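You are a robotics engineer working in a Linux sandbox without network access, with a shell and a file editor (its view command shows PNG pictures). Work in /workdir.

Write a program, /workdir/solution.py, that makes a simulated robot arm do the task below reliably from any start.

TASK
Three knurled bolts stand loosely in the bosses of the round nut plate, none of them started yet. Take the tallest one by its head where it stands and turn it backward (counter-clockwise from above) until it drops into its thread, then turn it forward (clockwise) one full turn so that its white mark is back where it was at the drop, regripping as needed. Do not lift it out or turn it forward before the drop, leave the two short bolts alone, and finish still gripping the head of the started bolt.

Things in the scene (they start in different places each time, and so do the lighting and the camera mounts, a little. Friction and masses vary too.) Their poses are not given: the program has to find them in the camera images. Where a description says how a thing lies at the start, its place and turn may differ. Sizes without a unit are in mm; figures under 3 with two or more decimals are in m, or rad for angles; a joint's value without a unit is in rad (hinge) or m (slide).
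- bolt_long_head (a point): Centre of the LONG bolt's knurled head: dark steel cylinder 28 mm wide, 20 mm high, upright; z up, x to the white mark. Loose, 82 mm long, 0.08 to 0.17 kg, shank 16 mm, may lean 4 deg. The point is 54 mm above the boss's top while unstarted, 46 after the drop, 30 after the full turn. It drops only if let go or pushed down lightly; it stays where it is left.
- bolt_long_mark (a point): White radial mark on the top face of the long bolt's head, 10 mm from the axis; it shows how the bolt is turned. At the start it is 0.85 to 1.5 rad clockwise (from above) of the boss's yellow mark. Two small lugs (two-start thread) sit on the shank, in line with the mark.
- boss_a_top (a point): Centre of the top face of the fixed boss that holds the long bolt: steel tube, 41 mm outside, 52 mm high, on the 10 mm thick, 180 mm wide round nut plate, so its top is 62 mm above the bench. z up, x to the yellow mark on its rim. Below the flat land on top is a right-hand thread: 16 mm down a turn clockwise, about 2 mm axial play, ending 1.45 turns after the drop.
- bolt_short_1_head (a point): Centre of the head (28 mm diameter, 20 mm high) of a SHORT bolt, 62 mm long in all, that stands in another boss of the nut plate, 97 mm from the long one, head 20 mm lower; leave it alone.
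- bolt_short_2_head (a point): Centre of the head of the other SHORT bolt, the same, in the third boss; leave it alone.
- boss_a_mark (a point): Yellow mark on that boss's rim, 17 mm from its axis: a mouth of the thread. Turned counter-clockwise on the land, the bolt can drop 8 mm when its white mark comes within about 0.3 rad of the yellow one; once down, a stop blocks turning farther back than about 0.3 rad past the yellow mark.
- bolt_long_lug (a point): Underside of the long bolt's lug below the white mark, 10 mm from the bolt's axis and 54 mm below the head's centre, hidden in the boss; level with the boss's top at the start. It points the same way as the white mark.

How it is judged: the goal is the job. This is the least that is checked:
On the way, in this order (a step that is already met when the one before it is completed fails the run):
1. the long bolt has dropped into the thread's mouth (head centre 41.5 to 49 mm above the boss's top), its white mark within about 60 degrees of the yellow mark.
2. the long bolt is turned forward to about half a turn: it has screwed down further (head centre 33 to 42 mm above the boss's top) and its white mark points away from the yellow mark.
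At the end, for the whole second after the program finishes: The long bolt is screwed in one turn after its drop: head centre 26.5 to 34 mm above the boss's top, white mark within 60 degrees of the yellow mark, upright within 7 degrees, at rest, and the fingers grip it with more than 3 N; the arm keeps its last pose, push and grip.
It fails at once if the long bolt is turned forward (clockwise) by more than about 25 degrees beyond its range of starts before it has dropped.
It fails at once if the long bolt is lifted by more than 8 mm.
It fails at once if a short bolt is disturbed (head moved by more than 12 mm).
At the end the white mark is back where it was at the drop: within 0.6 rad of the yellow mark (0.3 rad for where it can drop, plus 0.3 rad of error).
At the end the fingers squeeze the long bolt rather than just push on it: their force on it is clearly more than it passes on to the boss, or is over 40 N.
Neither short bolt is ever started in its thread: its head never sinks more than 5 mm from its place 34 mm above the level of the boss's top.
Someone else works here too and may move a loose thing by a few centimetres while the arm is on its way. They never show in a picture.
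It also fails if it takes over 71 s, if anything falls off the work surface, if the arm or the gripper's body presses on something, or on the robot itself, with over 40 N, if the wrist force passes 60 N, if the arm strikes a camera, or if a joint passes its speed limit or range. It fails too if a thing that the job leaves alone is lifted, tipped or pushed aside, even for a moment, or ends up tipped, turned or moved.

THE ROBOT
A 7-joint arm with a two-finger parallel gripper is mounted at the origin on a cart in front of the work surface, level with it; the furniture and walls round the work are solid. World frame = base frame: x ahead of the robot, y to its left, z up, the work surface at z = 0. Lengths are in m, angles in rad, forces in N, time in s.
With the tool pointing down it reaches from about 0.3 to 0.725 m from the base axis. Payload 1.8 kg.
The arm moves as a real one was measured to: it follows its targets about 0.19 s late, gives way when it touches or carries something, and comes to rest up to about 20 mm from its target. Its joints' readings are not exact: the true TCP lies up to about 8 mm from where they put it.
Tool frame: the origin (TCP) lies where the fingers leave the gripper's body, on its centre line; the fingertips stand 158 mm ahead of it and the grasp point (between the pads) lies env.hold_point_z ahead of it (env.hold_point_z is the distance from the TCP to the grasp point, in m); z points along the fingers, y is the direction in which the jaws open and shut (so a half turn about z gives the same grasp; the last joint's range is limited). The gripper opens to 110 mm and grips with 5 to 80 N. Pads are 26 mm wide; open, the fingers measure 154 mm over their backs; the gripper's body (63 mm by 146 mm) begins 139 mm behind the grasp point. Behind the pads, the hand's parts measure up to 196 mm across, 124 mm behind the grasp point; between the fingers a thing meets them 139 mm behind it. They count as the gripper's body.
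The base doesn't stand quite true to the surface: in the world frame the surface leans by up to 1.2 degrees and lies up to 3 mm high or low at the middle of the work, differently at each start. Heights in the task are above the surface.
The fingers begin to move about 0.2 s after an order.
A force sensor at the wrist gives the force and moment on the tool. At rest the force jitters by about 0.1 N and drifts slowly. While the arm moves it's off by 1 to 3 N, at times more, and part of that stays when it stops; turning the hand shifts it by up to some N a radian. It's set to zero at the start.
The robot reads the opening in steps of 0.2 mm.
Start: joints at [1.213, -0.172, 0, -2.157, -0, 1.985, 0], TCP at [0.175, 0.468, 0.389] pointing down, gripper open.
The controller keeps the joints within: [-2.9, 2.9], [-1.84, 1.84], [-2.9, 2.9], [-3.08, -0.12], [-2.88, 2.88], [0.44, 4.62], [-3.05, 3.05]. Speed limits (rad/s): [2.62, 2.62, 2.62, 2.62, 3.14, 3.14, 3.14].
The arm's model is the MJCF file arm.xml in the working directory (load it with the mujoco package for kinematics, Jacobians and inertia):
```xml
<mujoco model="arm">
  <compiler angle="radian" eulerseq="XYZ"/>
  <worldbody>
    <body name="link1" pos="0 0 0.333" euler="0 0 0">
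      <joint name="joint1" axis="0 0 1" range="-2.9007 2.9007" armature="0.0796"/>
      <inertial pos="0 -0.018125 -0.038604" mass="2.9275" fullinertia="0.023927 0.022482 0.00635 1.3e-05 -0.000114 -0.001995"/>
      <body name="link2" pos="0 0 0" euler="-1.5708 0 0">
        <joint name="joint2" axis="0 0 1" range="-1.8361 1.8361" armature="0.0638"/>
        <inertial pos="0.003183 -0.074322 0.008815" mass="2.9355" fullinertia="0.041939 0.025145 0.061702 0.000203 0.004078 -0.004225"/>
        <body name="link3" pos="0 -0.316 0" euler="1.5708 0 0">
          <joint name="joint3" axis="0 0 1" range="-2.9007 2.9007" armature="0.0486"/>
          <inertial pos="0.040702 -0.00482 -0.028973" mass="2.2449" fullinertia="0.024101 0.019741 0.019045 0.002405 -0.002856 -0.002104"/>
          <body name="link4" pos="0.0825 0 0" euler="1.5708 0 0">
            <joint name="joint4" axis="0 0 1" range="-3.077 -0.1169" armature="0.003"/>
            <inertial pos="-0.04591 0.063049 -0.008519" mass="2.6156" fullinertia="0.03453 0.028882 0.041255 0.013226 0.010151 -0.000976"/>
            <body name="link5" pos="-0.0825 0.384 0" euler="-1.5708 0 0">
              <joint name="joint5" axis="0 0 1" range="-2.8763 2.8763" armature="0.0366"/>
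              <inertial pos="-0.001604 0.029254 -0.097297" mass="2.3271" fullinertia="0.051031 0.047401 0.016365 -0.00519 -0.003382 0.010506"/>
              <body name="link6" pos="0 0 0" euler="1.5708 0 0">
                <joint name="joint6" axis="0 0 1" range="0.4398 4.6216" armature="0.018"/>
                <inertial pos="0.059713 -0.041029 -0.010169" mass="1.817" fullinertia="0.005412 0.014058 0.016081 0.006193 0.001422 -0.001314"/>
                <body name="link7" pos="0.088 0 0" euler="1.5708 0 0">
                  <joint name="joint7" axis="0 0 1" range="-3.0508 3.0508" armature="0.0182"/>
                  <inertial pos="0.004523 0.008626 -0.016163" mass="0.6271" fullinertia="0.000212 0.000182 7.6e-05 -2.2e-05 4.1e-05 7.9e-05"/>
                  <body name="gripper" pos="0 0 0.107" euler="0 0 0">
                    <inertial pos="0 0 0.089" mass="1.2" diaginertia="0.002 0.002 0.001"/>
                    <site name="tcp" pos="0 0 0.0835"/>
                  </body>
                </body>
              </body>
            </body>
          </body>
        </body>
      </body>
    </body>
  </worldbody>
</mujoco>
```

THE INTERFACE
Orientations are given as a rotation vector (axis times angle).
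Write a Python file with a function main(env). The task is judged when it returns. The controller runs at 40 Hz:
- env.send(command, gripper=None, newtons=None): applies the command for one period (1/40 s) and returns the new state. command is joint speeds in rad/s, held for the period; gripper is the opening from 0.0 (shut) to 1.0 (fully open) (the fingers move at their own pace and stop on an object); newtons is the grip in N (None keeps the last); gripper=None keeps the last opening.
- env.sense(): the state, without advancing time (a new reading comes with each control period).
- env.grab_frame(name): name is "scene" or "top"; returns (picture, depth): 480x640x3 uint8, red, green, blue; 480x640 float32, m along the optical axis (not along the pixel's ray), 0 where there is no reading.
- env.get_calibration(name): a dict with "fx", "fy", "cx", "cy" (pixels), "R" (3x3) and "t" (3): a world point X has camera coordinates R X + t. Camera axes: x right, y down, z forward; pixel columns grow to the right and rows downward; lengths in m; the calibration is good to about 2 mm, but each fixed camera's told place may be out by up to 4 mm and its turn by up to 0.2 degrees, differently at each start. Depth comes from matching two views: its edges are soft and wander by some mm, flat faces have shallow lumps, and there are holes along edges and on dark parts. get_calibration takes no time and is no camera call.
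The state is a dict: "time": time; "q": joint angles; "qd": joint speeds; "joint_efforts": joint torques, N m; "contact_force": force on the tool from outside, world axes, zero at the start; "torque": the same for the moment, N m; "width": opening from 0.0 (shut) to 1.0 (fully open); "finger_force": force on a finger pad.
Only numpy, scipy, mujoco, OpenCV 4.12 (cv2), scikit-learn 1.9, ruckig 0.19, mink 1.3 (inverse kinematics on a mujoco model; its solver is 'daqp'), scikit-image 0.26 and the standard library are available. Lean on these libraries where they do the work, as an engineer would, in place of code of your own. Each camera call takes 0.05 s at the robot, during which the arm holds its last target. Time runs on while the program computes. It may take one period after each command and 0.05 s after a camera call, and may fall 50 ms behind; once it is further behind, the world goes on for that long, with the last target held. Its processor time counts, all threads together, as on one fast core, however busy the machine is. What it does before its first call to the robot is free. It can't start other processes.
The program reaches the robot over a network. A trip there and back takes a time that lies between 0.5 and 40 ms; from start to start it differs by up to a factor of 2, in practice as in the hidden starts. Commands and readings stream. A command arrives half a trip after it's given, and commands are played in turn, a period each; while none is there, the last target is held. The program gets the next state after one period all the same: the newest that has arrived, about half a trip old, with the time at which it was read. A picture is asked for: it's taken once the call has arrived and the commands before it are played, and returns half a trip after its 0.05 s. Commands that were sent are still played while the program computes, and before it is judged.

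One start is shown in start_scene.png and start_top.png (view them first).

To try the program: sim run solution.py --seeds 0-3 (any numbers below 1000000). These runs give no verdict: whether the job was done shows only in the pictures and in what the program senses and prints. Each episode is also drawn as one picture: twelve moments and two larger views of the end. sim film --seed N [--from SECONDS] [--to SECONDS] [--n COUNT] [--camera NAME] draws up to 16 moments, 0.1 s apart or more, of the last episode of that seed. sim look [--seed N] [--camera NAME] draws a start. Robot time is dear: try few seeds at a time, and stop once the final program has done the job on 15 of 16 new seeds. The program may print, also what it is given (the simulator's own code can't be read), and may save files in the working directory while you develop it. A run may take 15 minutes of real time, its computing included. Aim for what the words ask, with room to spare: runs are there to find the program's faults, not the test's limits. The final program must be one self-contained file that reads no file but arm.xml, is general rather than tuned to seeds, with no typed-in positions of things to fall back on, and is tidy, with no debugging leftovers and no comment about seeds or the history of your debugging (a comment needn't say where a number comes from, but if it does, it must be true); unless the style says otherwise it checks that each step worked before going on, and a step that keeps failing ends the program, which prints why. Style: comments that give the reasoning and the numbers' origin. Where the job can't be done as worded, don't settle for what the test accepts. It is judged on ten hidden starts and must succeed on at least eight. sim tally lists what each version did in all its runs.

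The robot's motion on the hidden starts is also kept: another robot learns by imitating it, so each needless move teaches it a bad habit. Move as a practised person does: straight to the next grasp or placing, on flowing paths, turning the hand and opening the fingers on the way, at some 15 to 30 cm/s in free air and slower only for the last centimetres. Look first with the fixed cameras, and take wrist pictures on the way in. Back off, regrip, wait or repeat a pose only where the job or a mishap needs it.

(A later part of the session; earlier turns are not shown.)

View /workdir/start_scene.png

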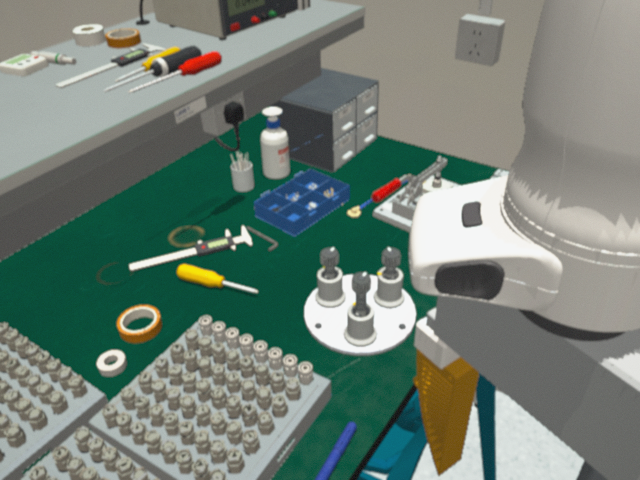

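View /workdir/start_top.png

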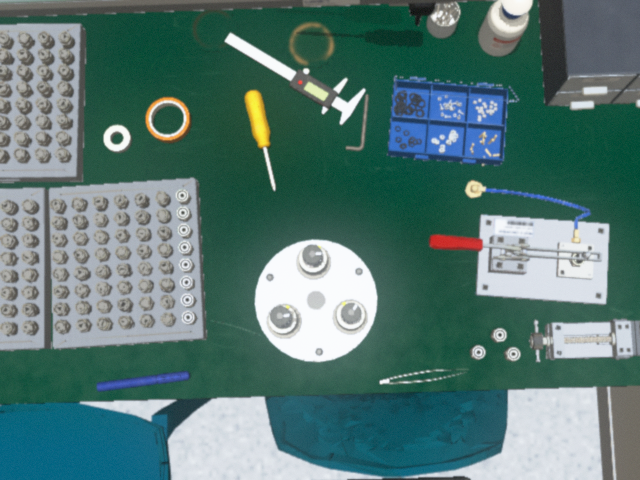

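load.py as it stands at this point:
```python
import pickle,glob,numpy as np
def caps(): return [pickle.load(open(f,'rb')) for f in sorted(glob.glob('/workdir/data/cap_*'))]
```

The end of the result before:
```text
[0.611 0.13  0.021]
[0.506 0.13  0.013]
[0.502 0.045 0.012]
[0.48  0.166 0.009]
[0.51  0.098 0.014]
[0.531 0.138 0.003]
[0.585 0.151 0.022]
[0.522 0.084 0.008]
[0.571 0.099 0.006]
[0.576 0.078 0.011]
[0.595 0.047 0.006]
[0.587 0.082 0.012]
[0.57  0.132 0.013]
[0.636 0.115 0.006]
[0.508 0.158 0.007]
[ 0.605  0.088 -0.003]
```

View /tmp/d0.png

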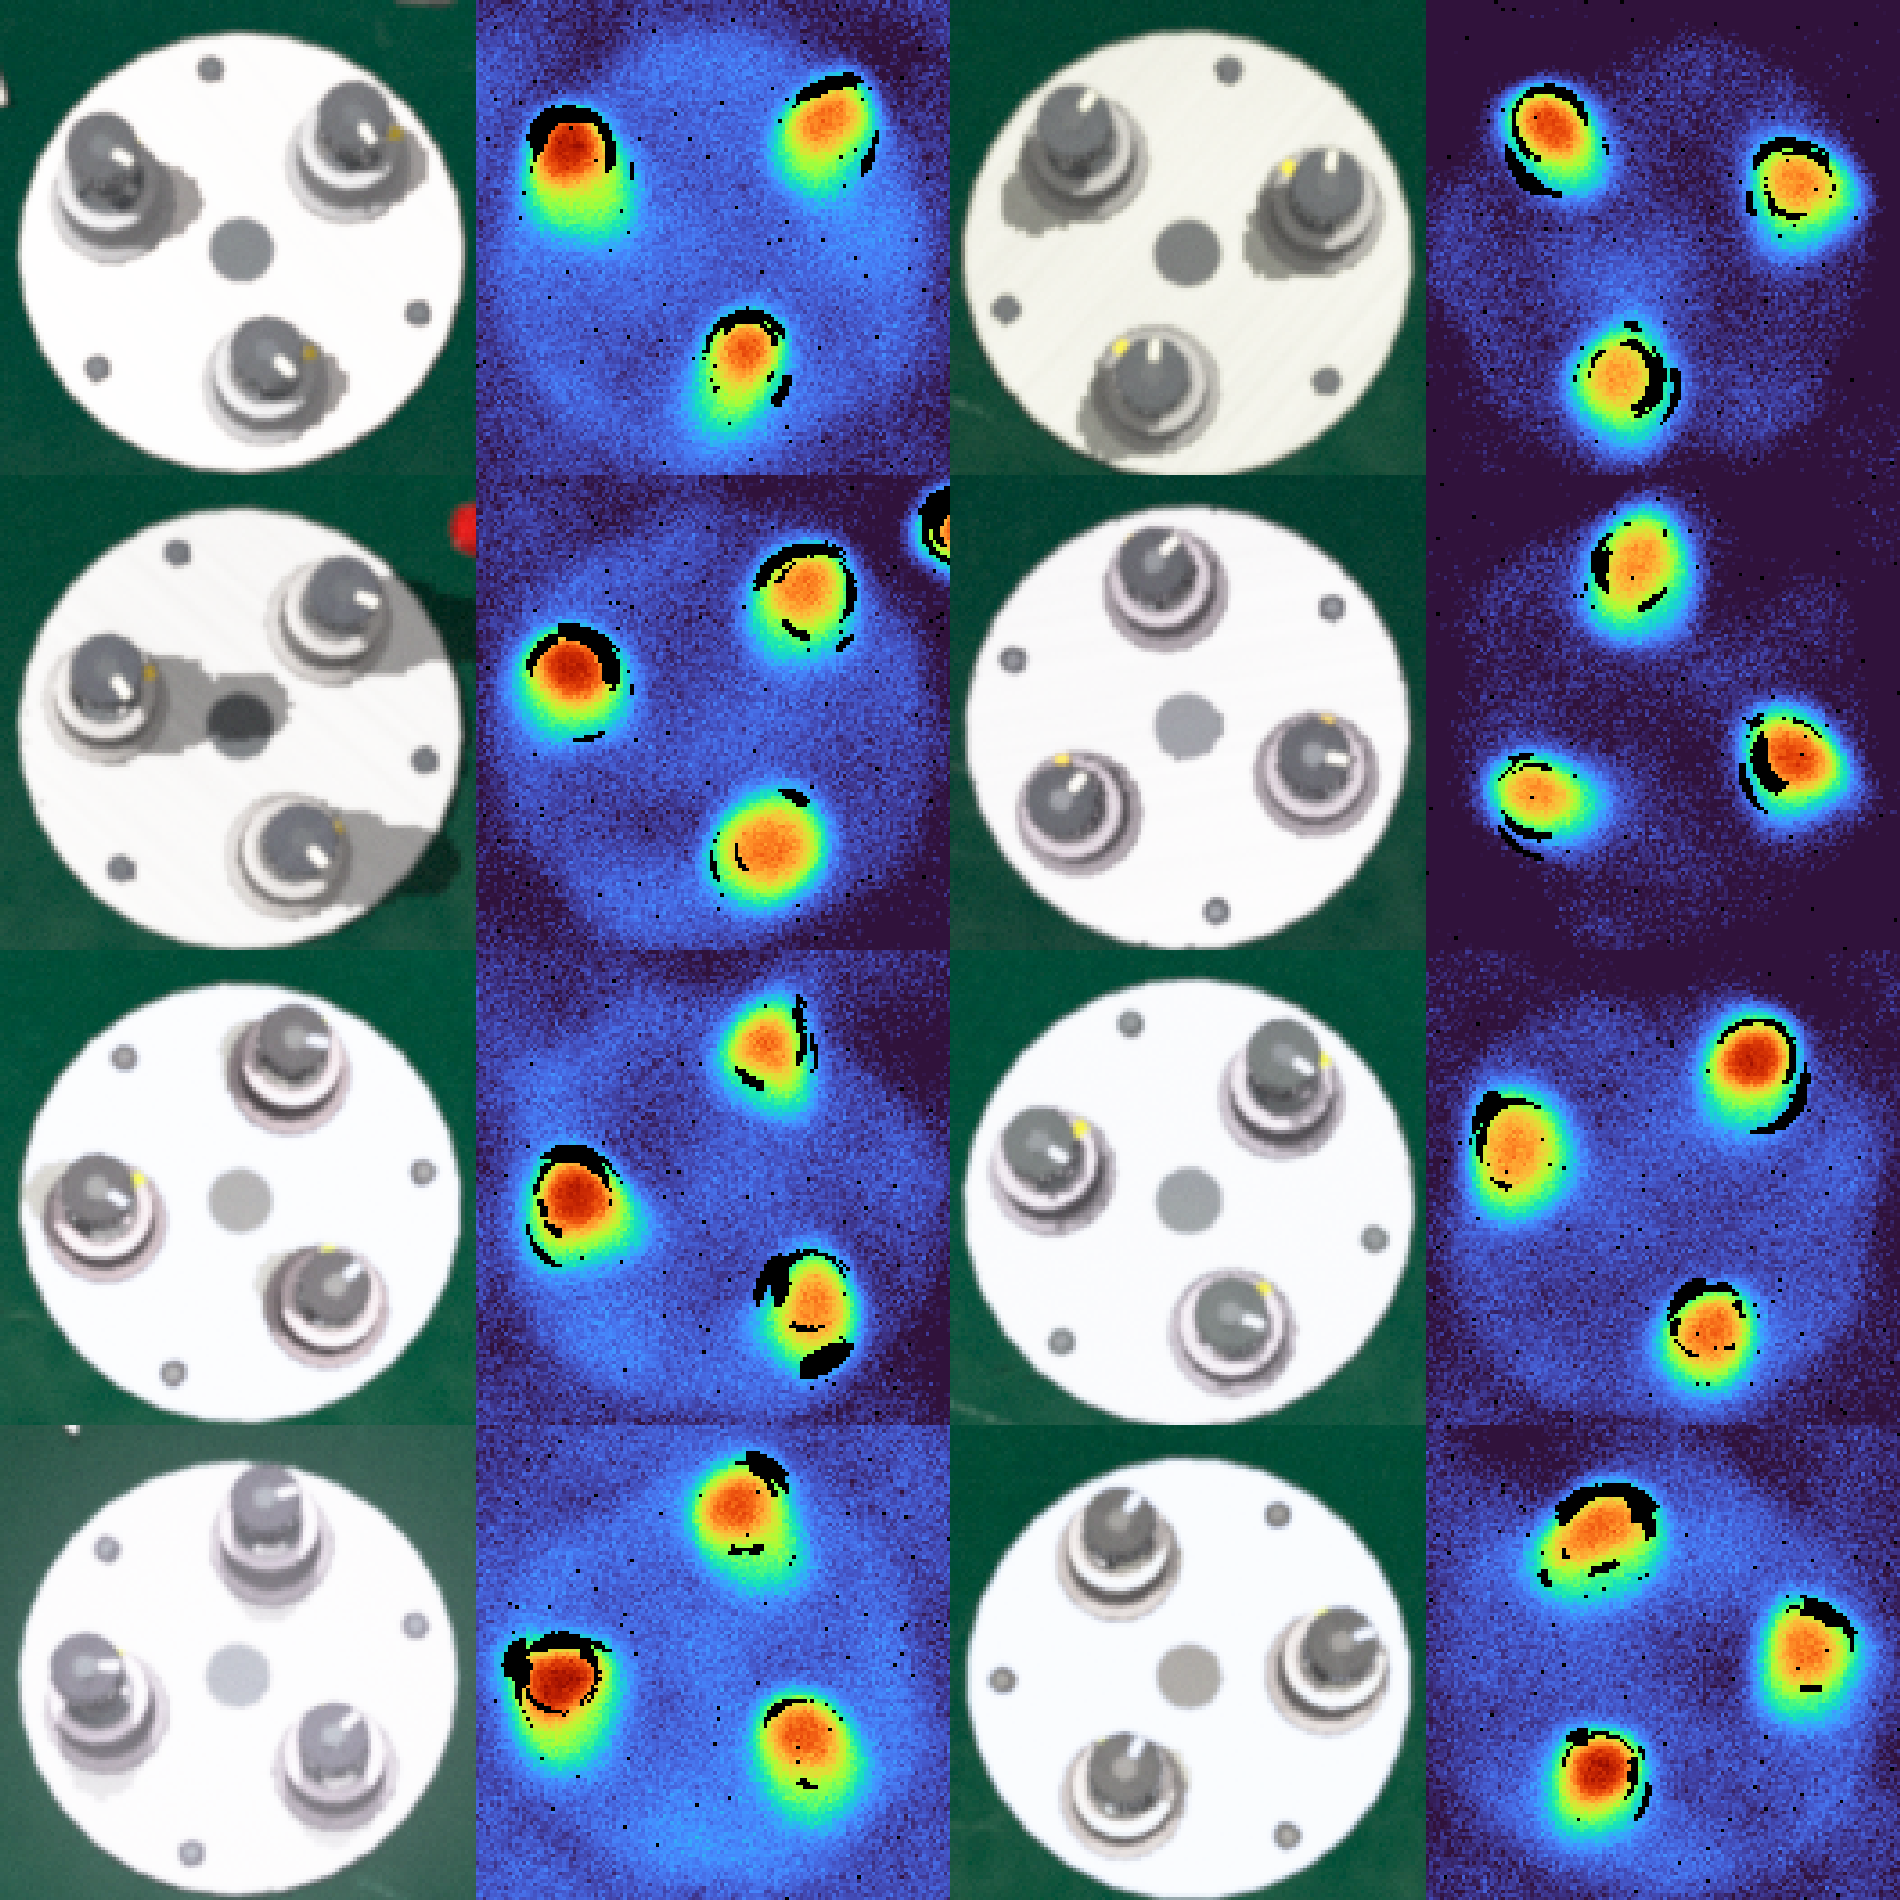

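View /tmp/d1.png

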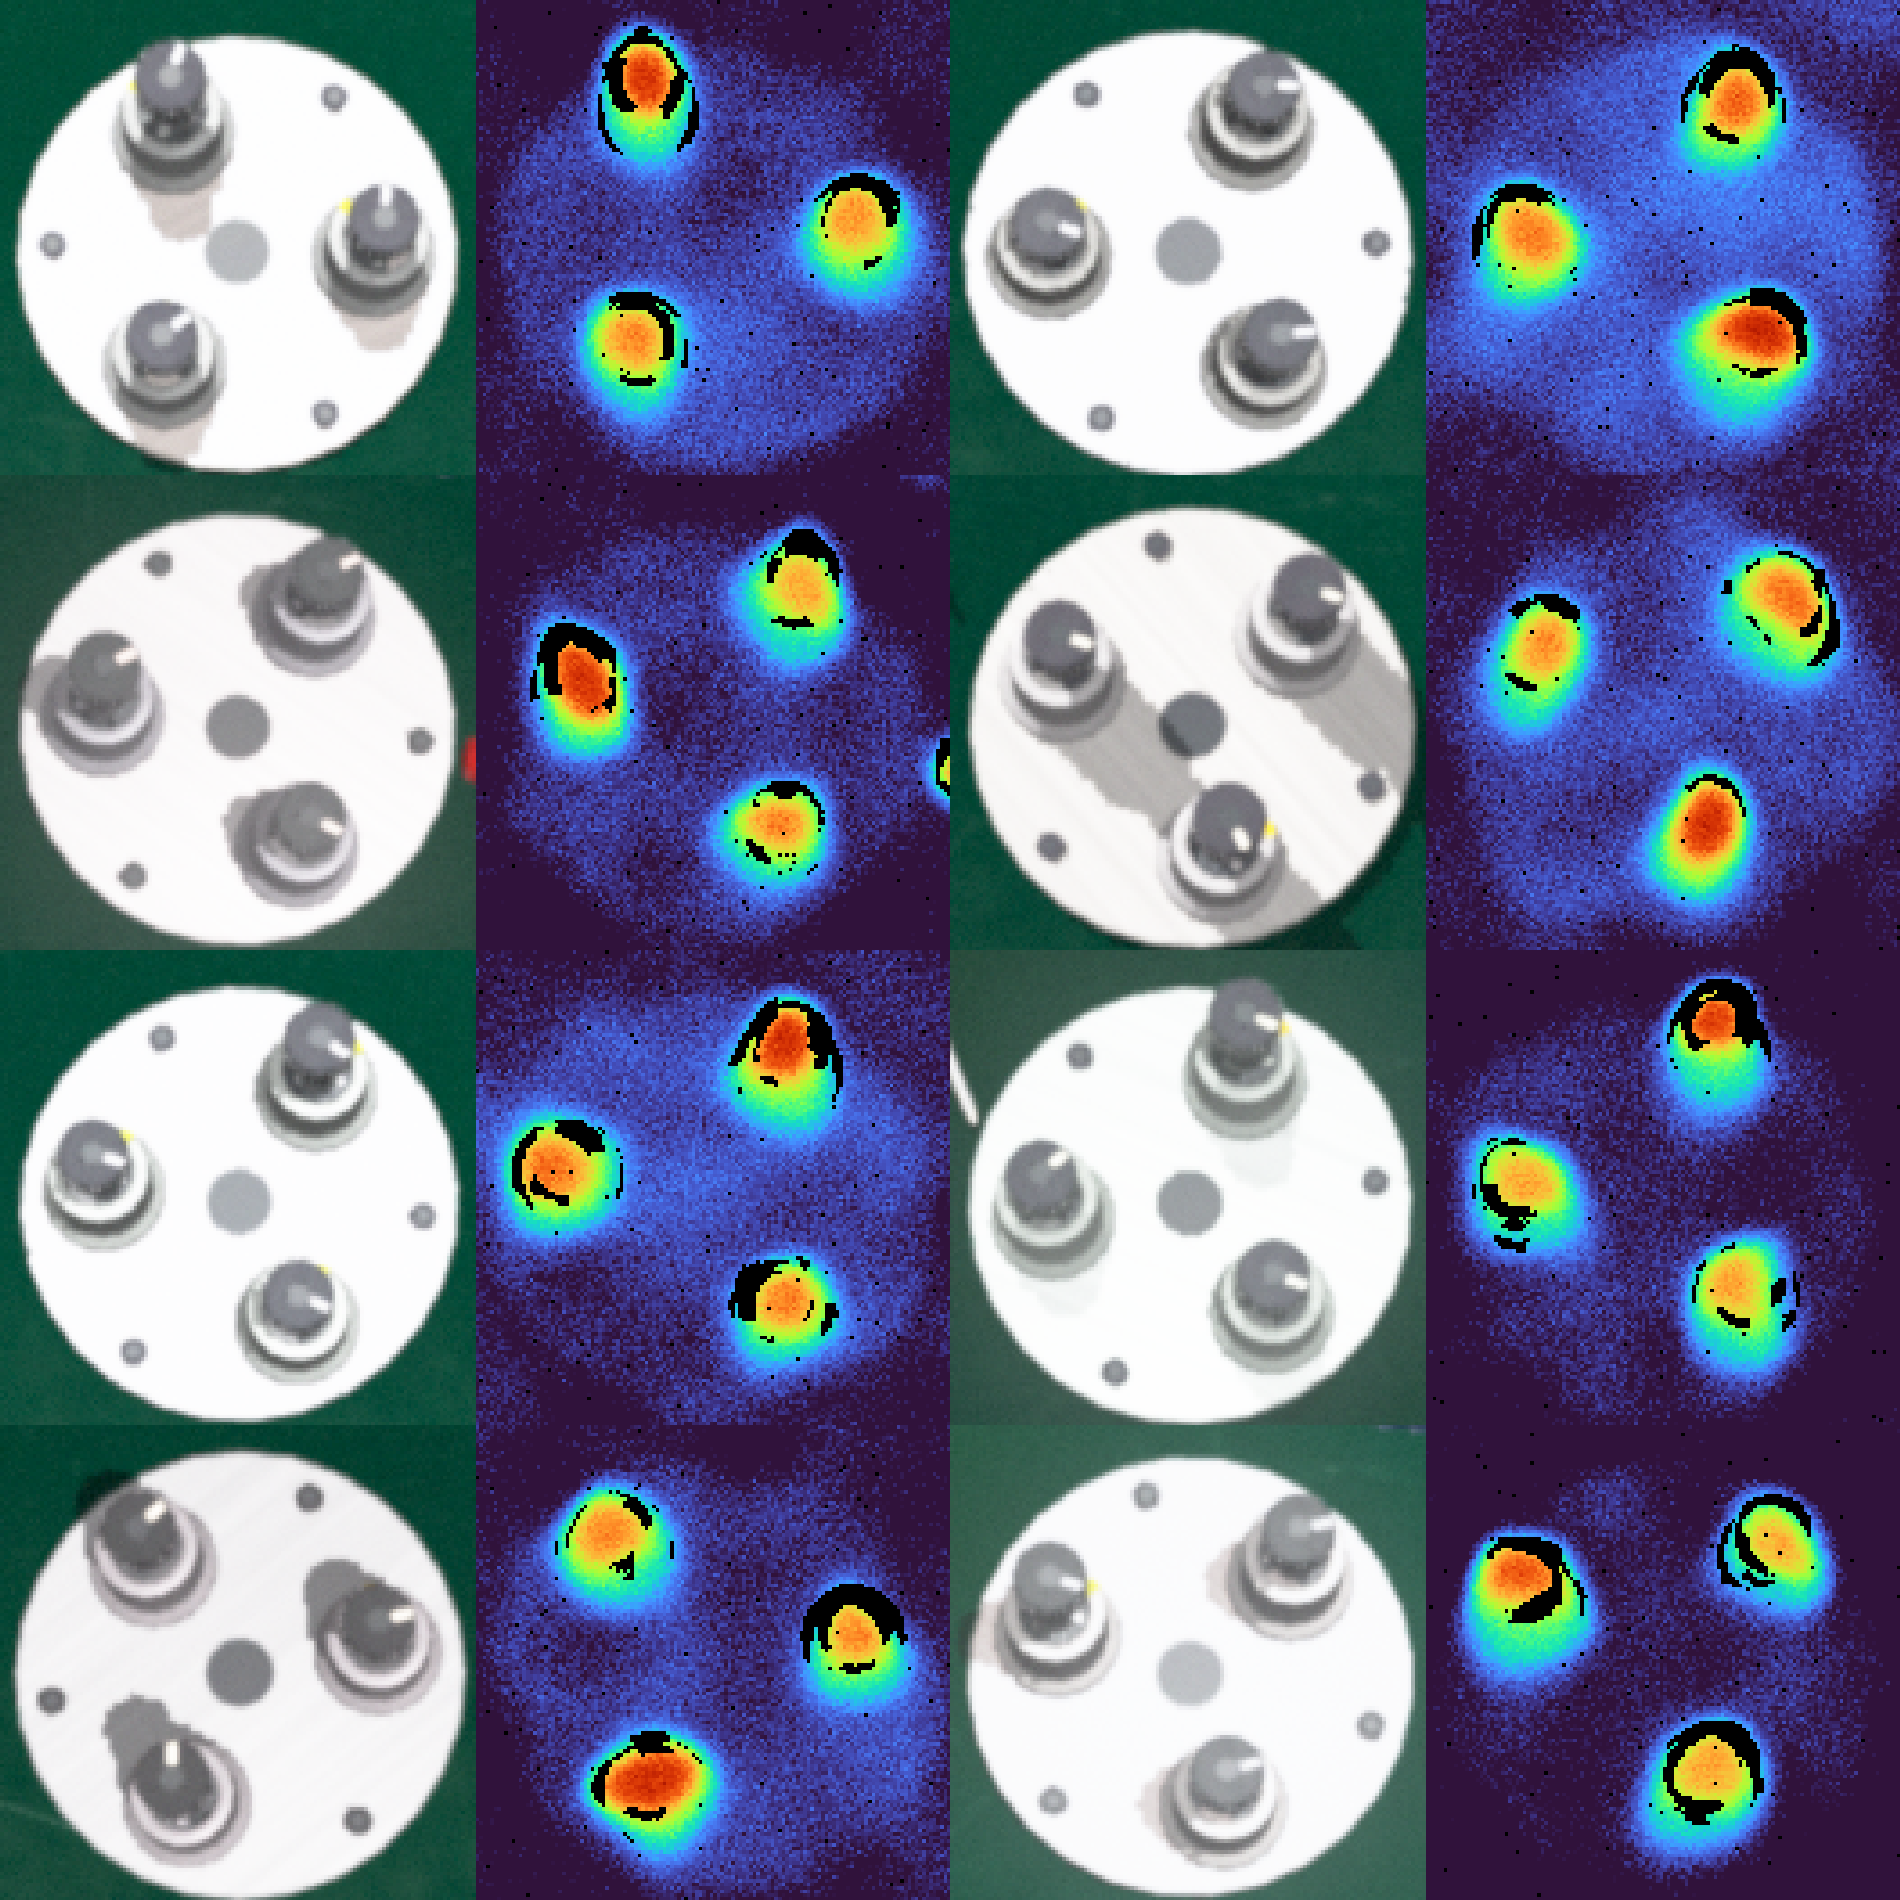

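```bash
cd /workdir; cat > v2.py <<'E'
from load import *
import cv2
C=caps()
def proj(X,c):
    p=X@c['R'].T+c['t']
    return np.stack([c['fx']*p[...,0]/p[...,2]+c['cx'],c['fy']*p[...,1]/p[...,2]+c['cy']],-1)
def cloud(dep,c):
    v,u=np.mgrid[:480,:640]
    P=np.stack([(u-c['cx'])/c['fx']*dep,(v-c['cy'])/c['fy']*dep,dep],-1)
    return (P-c['t'])@c['R']
cen=[[0.611,0.13],[0.506,0.13],[0.502,0.045],[0.48,0.166],[0.51,0.098],[0.531,0.138],[0.585,0.151],[0.522,0.084],[0.571,0.099],[0.576,0.078],[0.595,0.047],[0.587,0.082],[0.57,0.132],[0.636,0.115],[0.508,0.158],[0.605,0.088]]
rows=[]
for c,p in zip(C,cen):
    im,dep=c['scene'][0]
    x,y=proj(np.array(p+[.05]),c['scene_cal']).astype(int)
    P=cloud(dep,c['scene_cal']); z=P[...,2]
    zi=cv2.applyColorMap(np.clip((dep-dep[y+30,x-30]+.15)/0.3*255,0,255).astype(np.uint8),cv2.COLORMAP_TURBO); zi[dep==0]=0
    rows.append(cv2.resize(cv2.hconcat([im[y-66:y+66,x-66:x+66,::-1],zi[y-66:y+66,x-66:x+66]]),None,fx=3.6,fy=3.6,interpolation=cv2.INTER_NEAREST))
    print(np.abs(c['top'][0][1]-c['top'][1][1])[200:300,250:350].mean(), np.median(np.abs(c['top'][0][1]-c['top'][1][1])[200:300,250:350]), np.abs(c['top'][0][0].astype(int)-c['top'][1][0]).mean())
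for j in range(2):
  cv2.imwrite('/tmp/d%d.png'%j,cv2.vconcat([cv2.hconcat(rows[i:i+2]) for i in range(8*j,8*j+8,2)]))
E
python v2.py
```

View /tmp/d1.png

```text
0.06121286 0.004213214 2.156392144097222
0.053653315 0.003948748 2.2678765190972223
0.034634177 0.0037421584 2.2189203559027777
0.03130297 0.003584087 2.3270974392361112
0.036804236 0.0036972165 2.1275748697916668
0.056269422 0.0037531853 2.1568424479166666
0.034807477 0.00400275 2.1912727864583332
0.039312348 0.003862977 2.1765104166666664
0.06258346 0.004053533 2.1321950954861113
0.05814729 0.0039944053 2.199543185763889
0.039317407 0.0038243532 2.2791927083333334
0.05190277 0.0038607717 2.2089225260416665
0.075437985 0.0037739873 2.184830729166667
0.05361691 0.0040261745 2.303317057291667
0.05605053 0.0038996935 2.2567317708333334
0.06308605 0.003838718 2.1920106336805554
```

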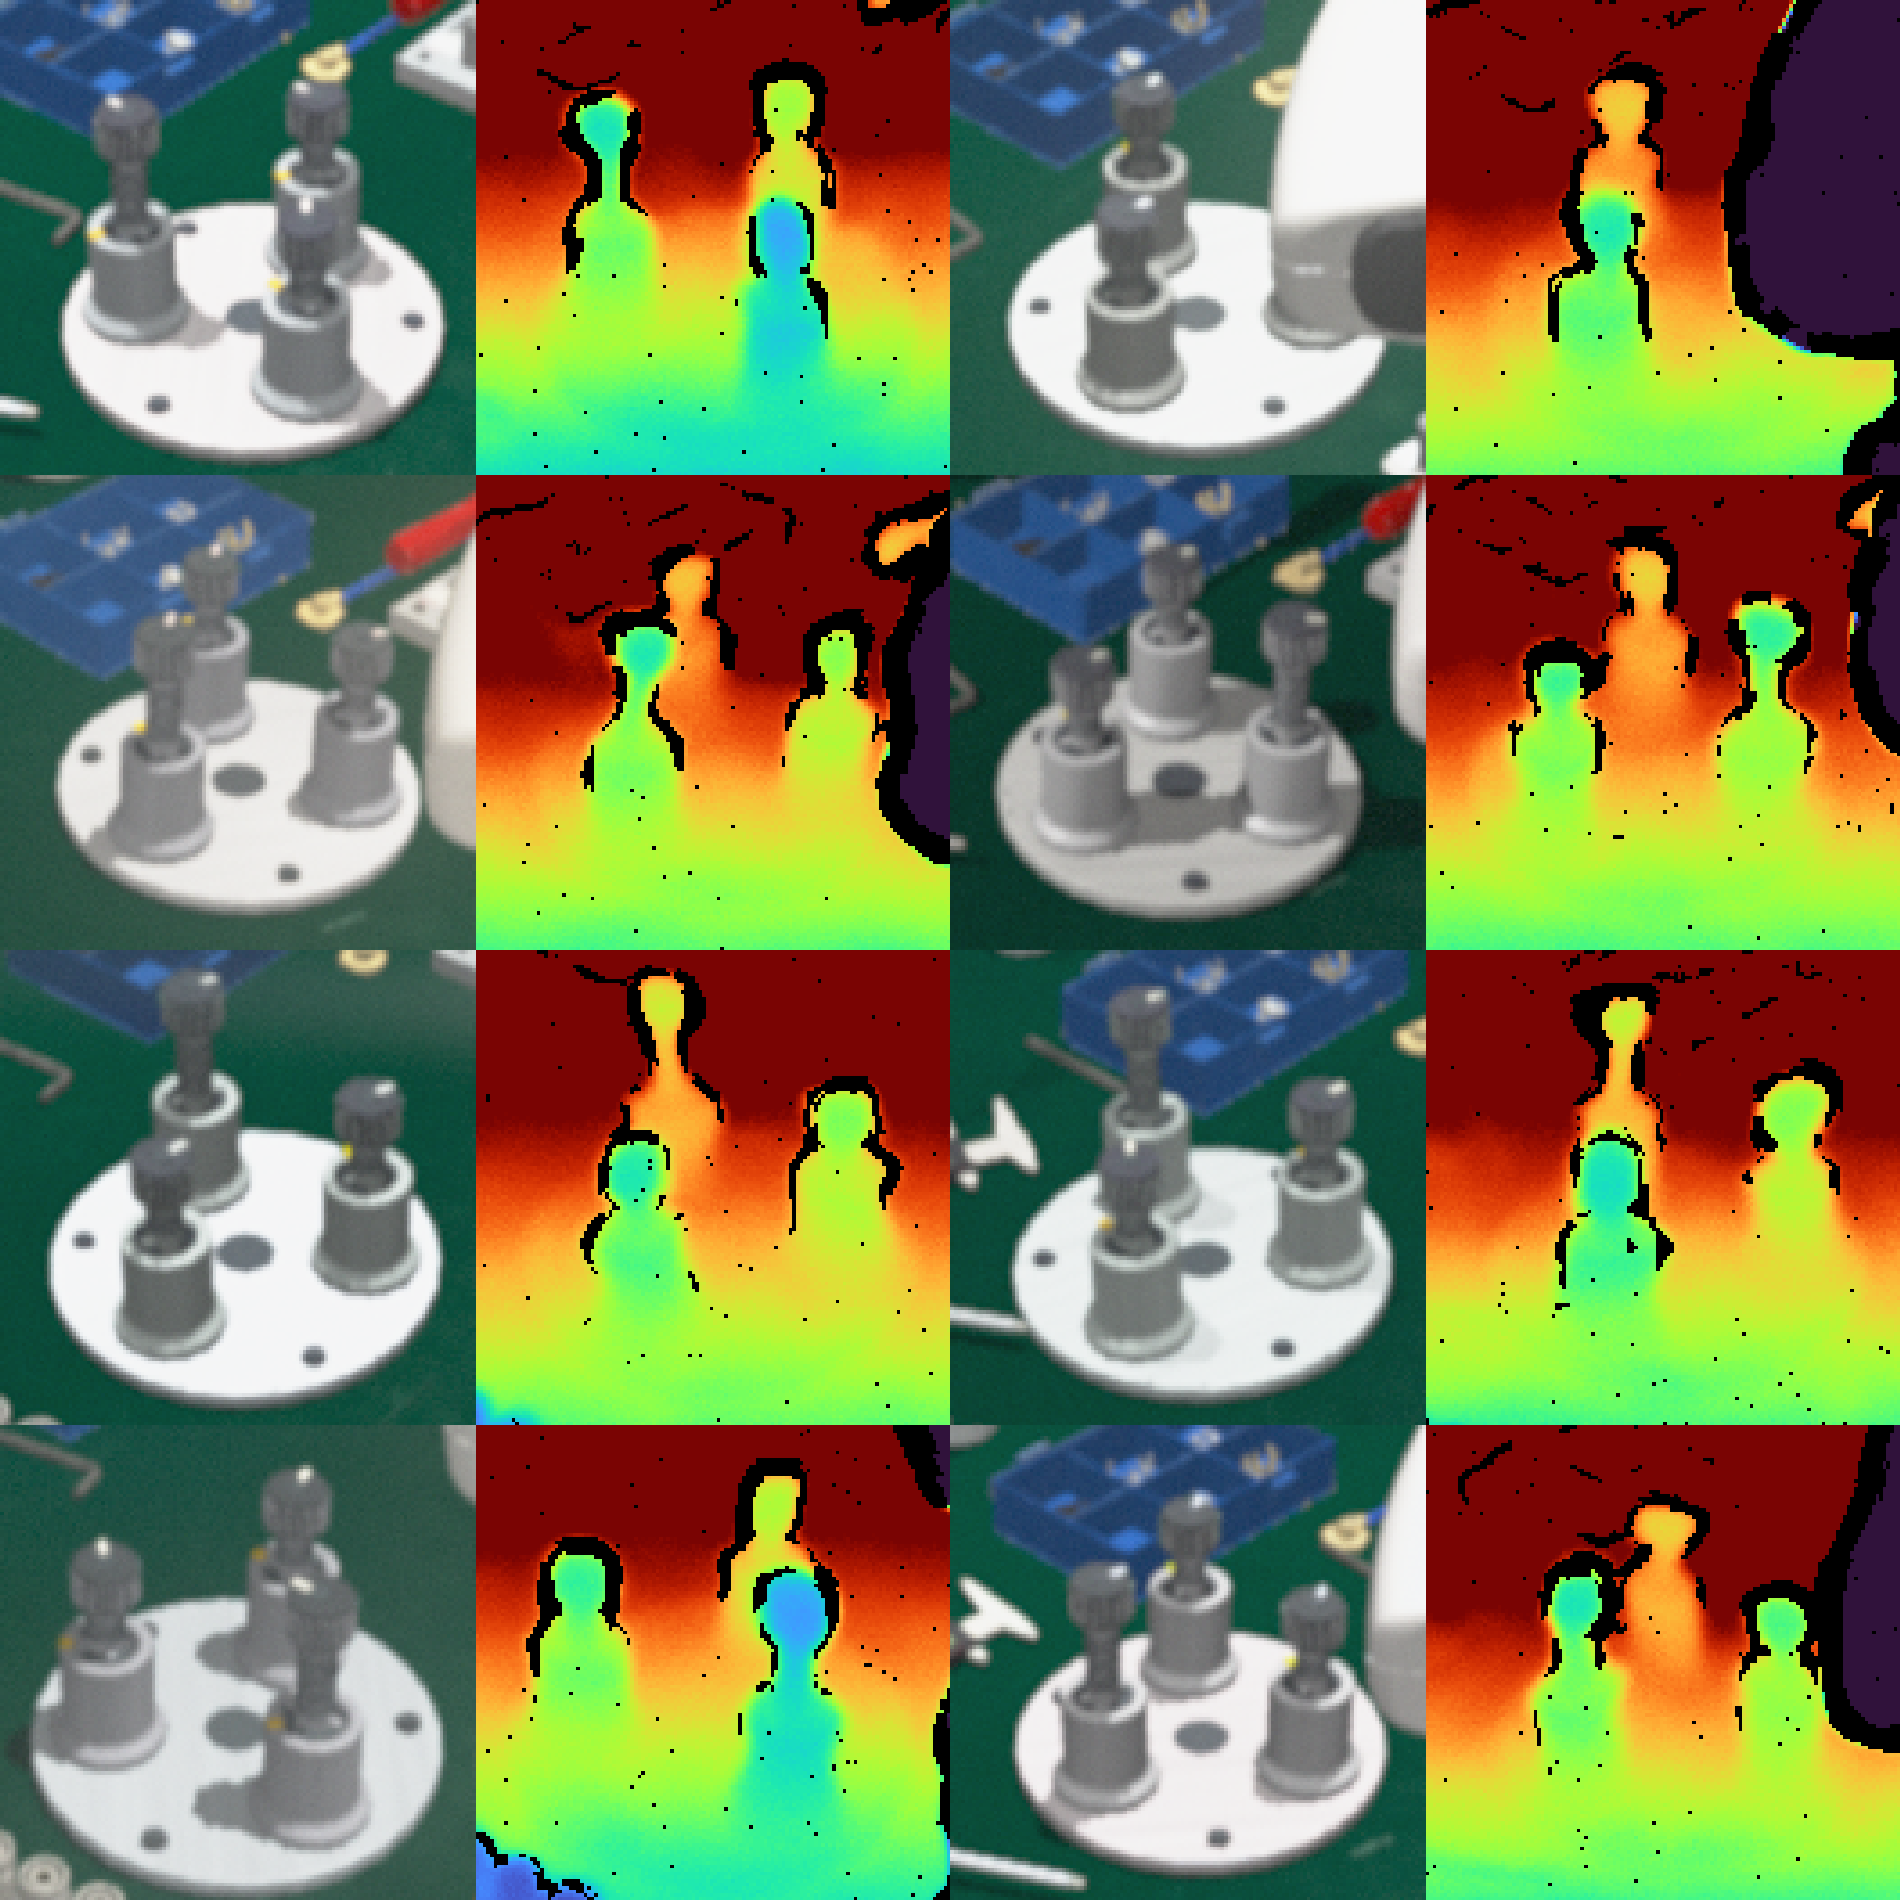

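```bash
cd /workdir; cat > vis.py <<'E'
import cv2
import numpy as np
from scipy.optimize import least_squares
PLATE_R, PLATE_TOP = 0.090, 0.010
BOSS_CIRCLE = 0.097/np.sqrt(3)
def unit(a):
    return np.stack([np.cos(a), np.sin(a)], -1)
class View:
    def __init__(s, rgb, depth, cal):
        s.rgb=rgb.astype(np.float32); s.depth=depth; s.cal=cal
        s.eye=-cal['R'].T@cal['t']
    def pixels(s,X):
        c=s.cal; p=X@c['R'].T+c['t']
        return p[...,:2]/p[...,2:]*[c['fx'],c['fy']]+[c['cx'],c['cy']]
    def sample(s,img,xy,z,interp=cv2.INTER_LINEAR):
        X=np.concatenate([xy,np.full(xy.shape[:-1]+(1,),z)],-1)
        uv=s.pixels(X).astype(np.float32)
        return cv2.remap(img,uv,None,interp)
def grid(c,half,step):
    a=np.arange(-half,half+step/2,step)
    return np.stack(np.meshgrid(a,a,indexing='ij'),-1)+c
def find_plate(v,around,half):
    step=.003
    g=grid(around,half+.105,step)
    red=v.sample(v.rgb,g,PLATE_TOP)[...,0]
    r=np.linalg.norm(grid(np.zeros(2),.102,step),axis=-1)
    i=(r>.080)&(r<.088); o=(r>.093)&(r<.101)
    sc=cv2.filter2D(red,-1,(i/i.sum()-o/o.sum()).astype(np.float32))
    k=np.unravel_index(sc.argmax(),sc.shape)
    return g[k],sc[k]
def fit_rim(v,c,z=PLATE_TOP):
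    ang=np.linspace(0,2*np.pi,120,endpoint=False); rad=np.arange(.080,.100,.0005)
    pts=c+unit(ang)[:,None]*rad[None,:,None]
    red=v.sample(v.rgb,pts,z)[...,0]
    hi,lo=red[:,:6].mean(1),red[:,-6:].mean(1)
    ok=(hi>.85*np.percentile(hi,75))&(lo<.5*hi)
    share=np.clip((red-lo[:,None])/np.maximum(hi-lo,1)[:,None],0,1)
    edge=c+unit(ang)*(rad[0]+.0005*(share.sum(1)-.5))[:,None]
    e=edge[ok]
    f=least_squares(lambda p:np.linalg.norm(e-p[:2],axis=1)-p[2],[*c,PLATE_R],loss='cauchy',f_scale=.0005)
    return f.x,(np.abs(f.fun)<.001).sum()/120
E
cat > v3.py <<'E'
from load import *
from vis import *
import time
C=caps(); rows=[]
for c in C:
    t=time.process_time()
    T=View(*c['top'][0],c['top_cal']); S=View(*c['scene'][0],c['scene_cal'])
    p,sc=find_plate(T,np.array([.5,0]),.35)
    x,q=fit_rim(T,p)
    t=time.process_time()-t
    try:
      p2,sc2=find_plate(S,x[:2],.03); x2,q2=fit_rim(S,p2)
    except Exception as e: x2=x*0;q2=0
    g=grid(x[:2],.1,.0005)
    rows.append(T.sample(T.rgb,g,.01)[::-1,::-1,::-1])
    ang=np.linspace(0,2*np.pi,360,endpoint=False); rad=np.arange(.07,.086,.0005)
    pol=T.sample(T.rgb,x[:2]+unit(ang)[:,None]*rad[None,:,None],.01)[...,0]
    print((x*1e3).round(1),round(sc),round(q,2),((x2-x)*1e3).round(1),round(q2,2),round(t,3))
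cv2.imwrite('/tmp/d0.png',cv2.vconcat([cv2.hconcat(rows[i:i+4]) for i in range(0,16,4)]))
E
python v3.py
```

View /tmp/d0.png

```text
[614.7 129.6  90.9] 236 0.8 [-8.5 -0.2 -0.1] 0.65 0.045
[506.5 130.6  90.1] 219 0.82 [2.5 0.5 0.6] 0.55 0.022
[503.3  45.2  90.3] 214 0.72 [-11.9   9.6   2.8] 0.38 0.019
[481.4 166.9  90.1] 227 0.89 [-1.4  6.7  1.5] 0.37 0.019
[511.5  97.9  90.3] 230 0.89 [4.1 2.1 1.1] 0.62 0.021
[531.6 138.2  90.4] 233 0.92 [ 5.1 -2.3  1. ] 0.62 0.018
[588.  152.   90.6] 181 0.92 [3.  1.3 0.5] 0.6 0.018
[522.9  84.3  90.5] 231 0.9 [3.3 2.9 0.5] 0.43 0.023
[571.5  99.7  90.5] 234 0.86 [-10.4   5.2   1. ] 0.45 0.02
[577.4  78.3  90.7] 236 0.89 [-7.3  2.8  0.3] 0.57 0.018
[595.   47.9  90.1] 189 0.82 [-1.4  1.3  1.2] 0.62 0.018
[589.1  81.1  90.2] 219 0.71 [-1.2  9.2 -0.3] 0.4 0.021
[571.3 132.4  90.8] 235 0.91 [-1.1 -2.6  1.7] 0.44 0.022
[635.5 115.   90.2] 185 0.85 [-5.3  1.2  1.2] 0.64 0.022
[509.7 157.2  90.3] 221 0.87 [-0.8  2.5  0. ] 0.44 0.023
[604.1  88.   90.2] 179 0.82 [-7.   3.3  0.1] 0.52 0.022
[ WARN:0@1.747] global loadsave.cpp:1063 imwrite_ Unsupported depth image for selected encoder is fallbacked to CV_8U.
```

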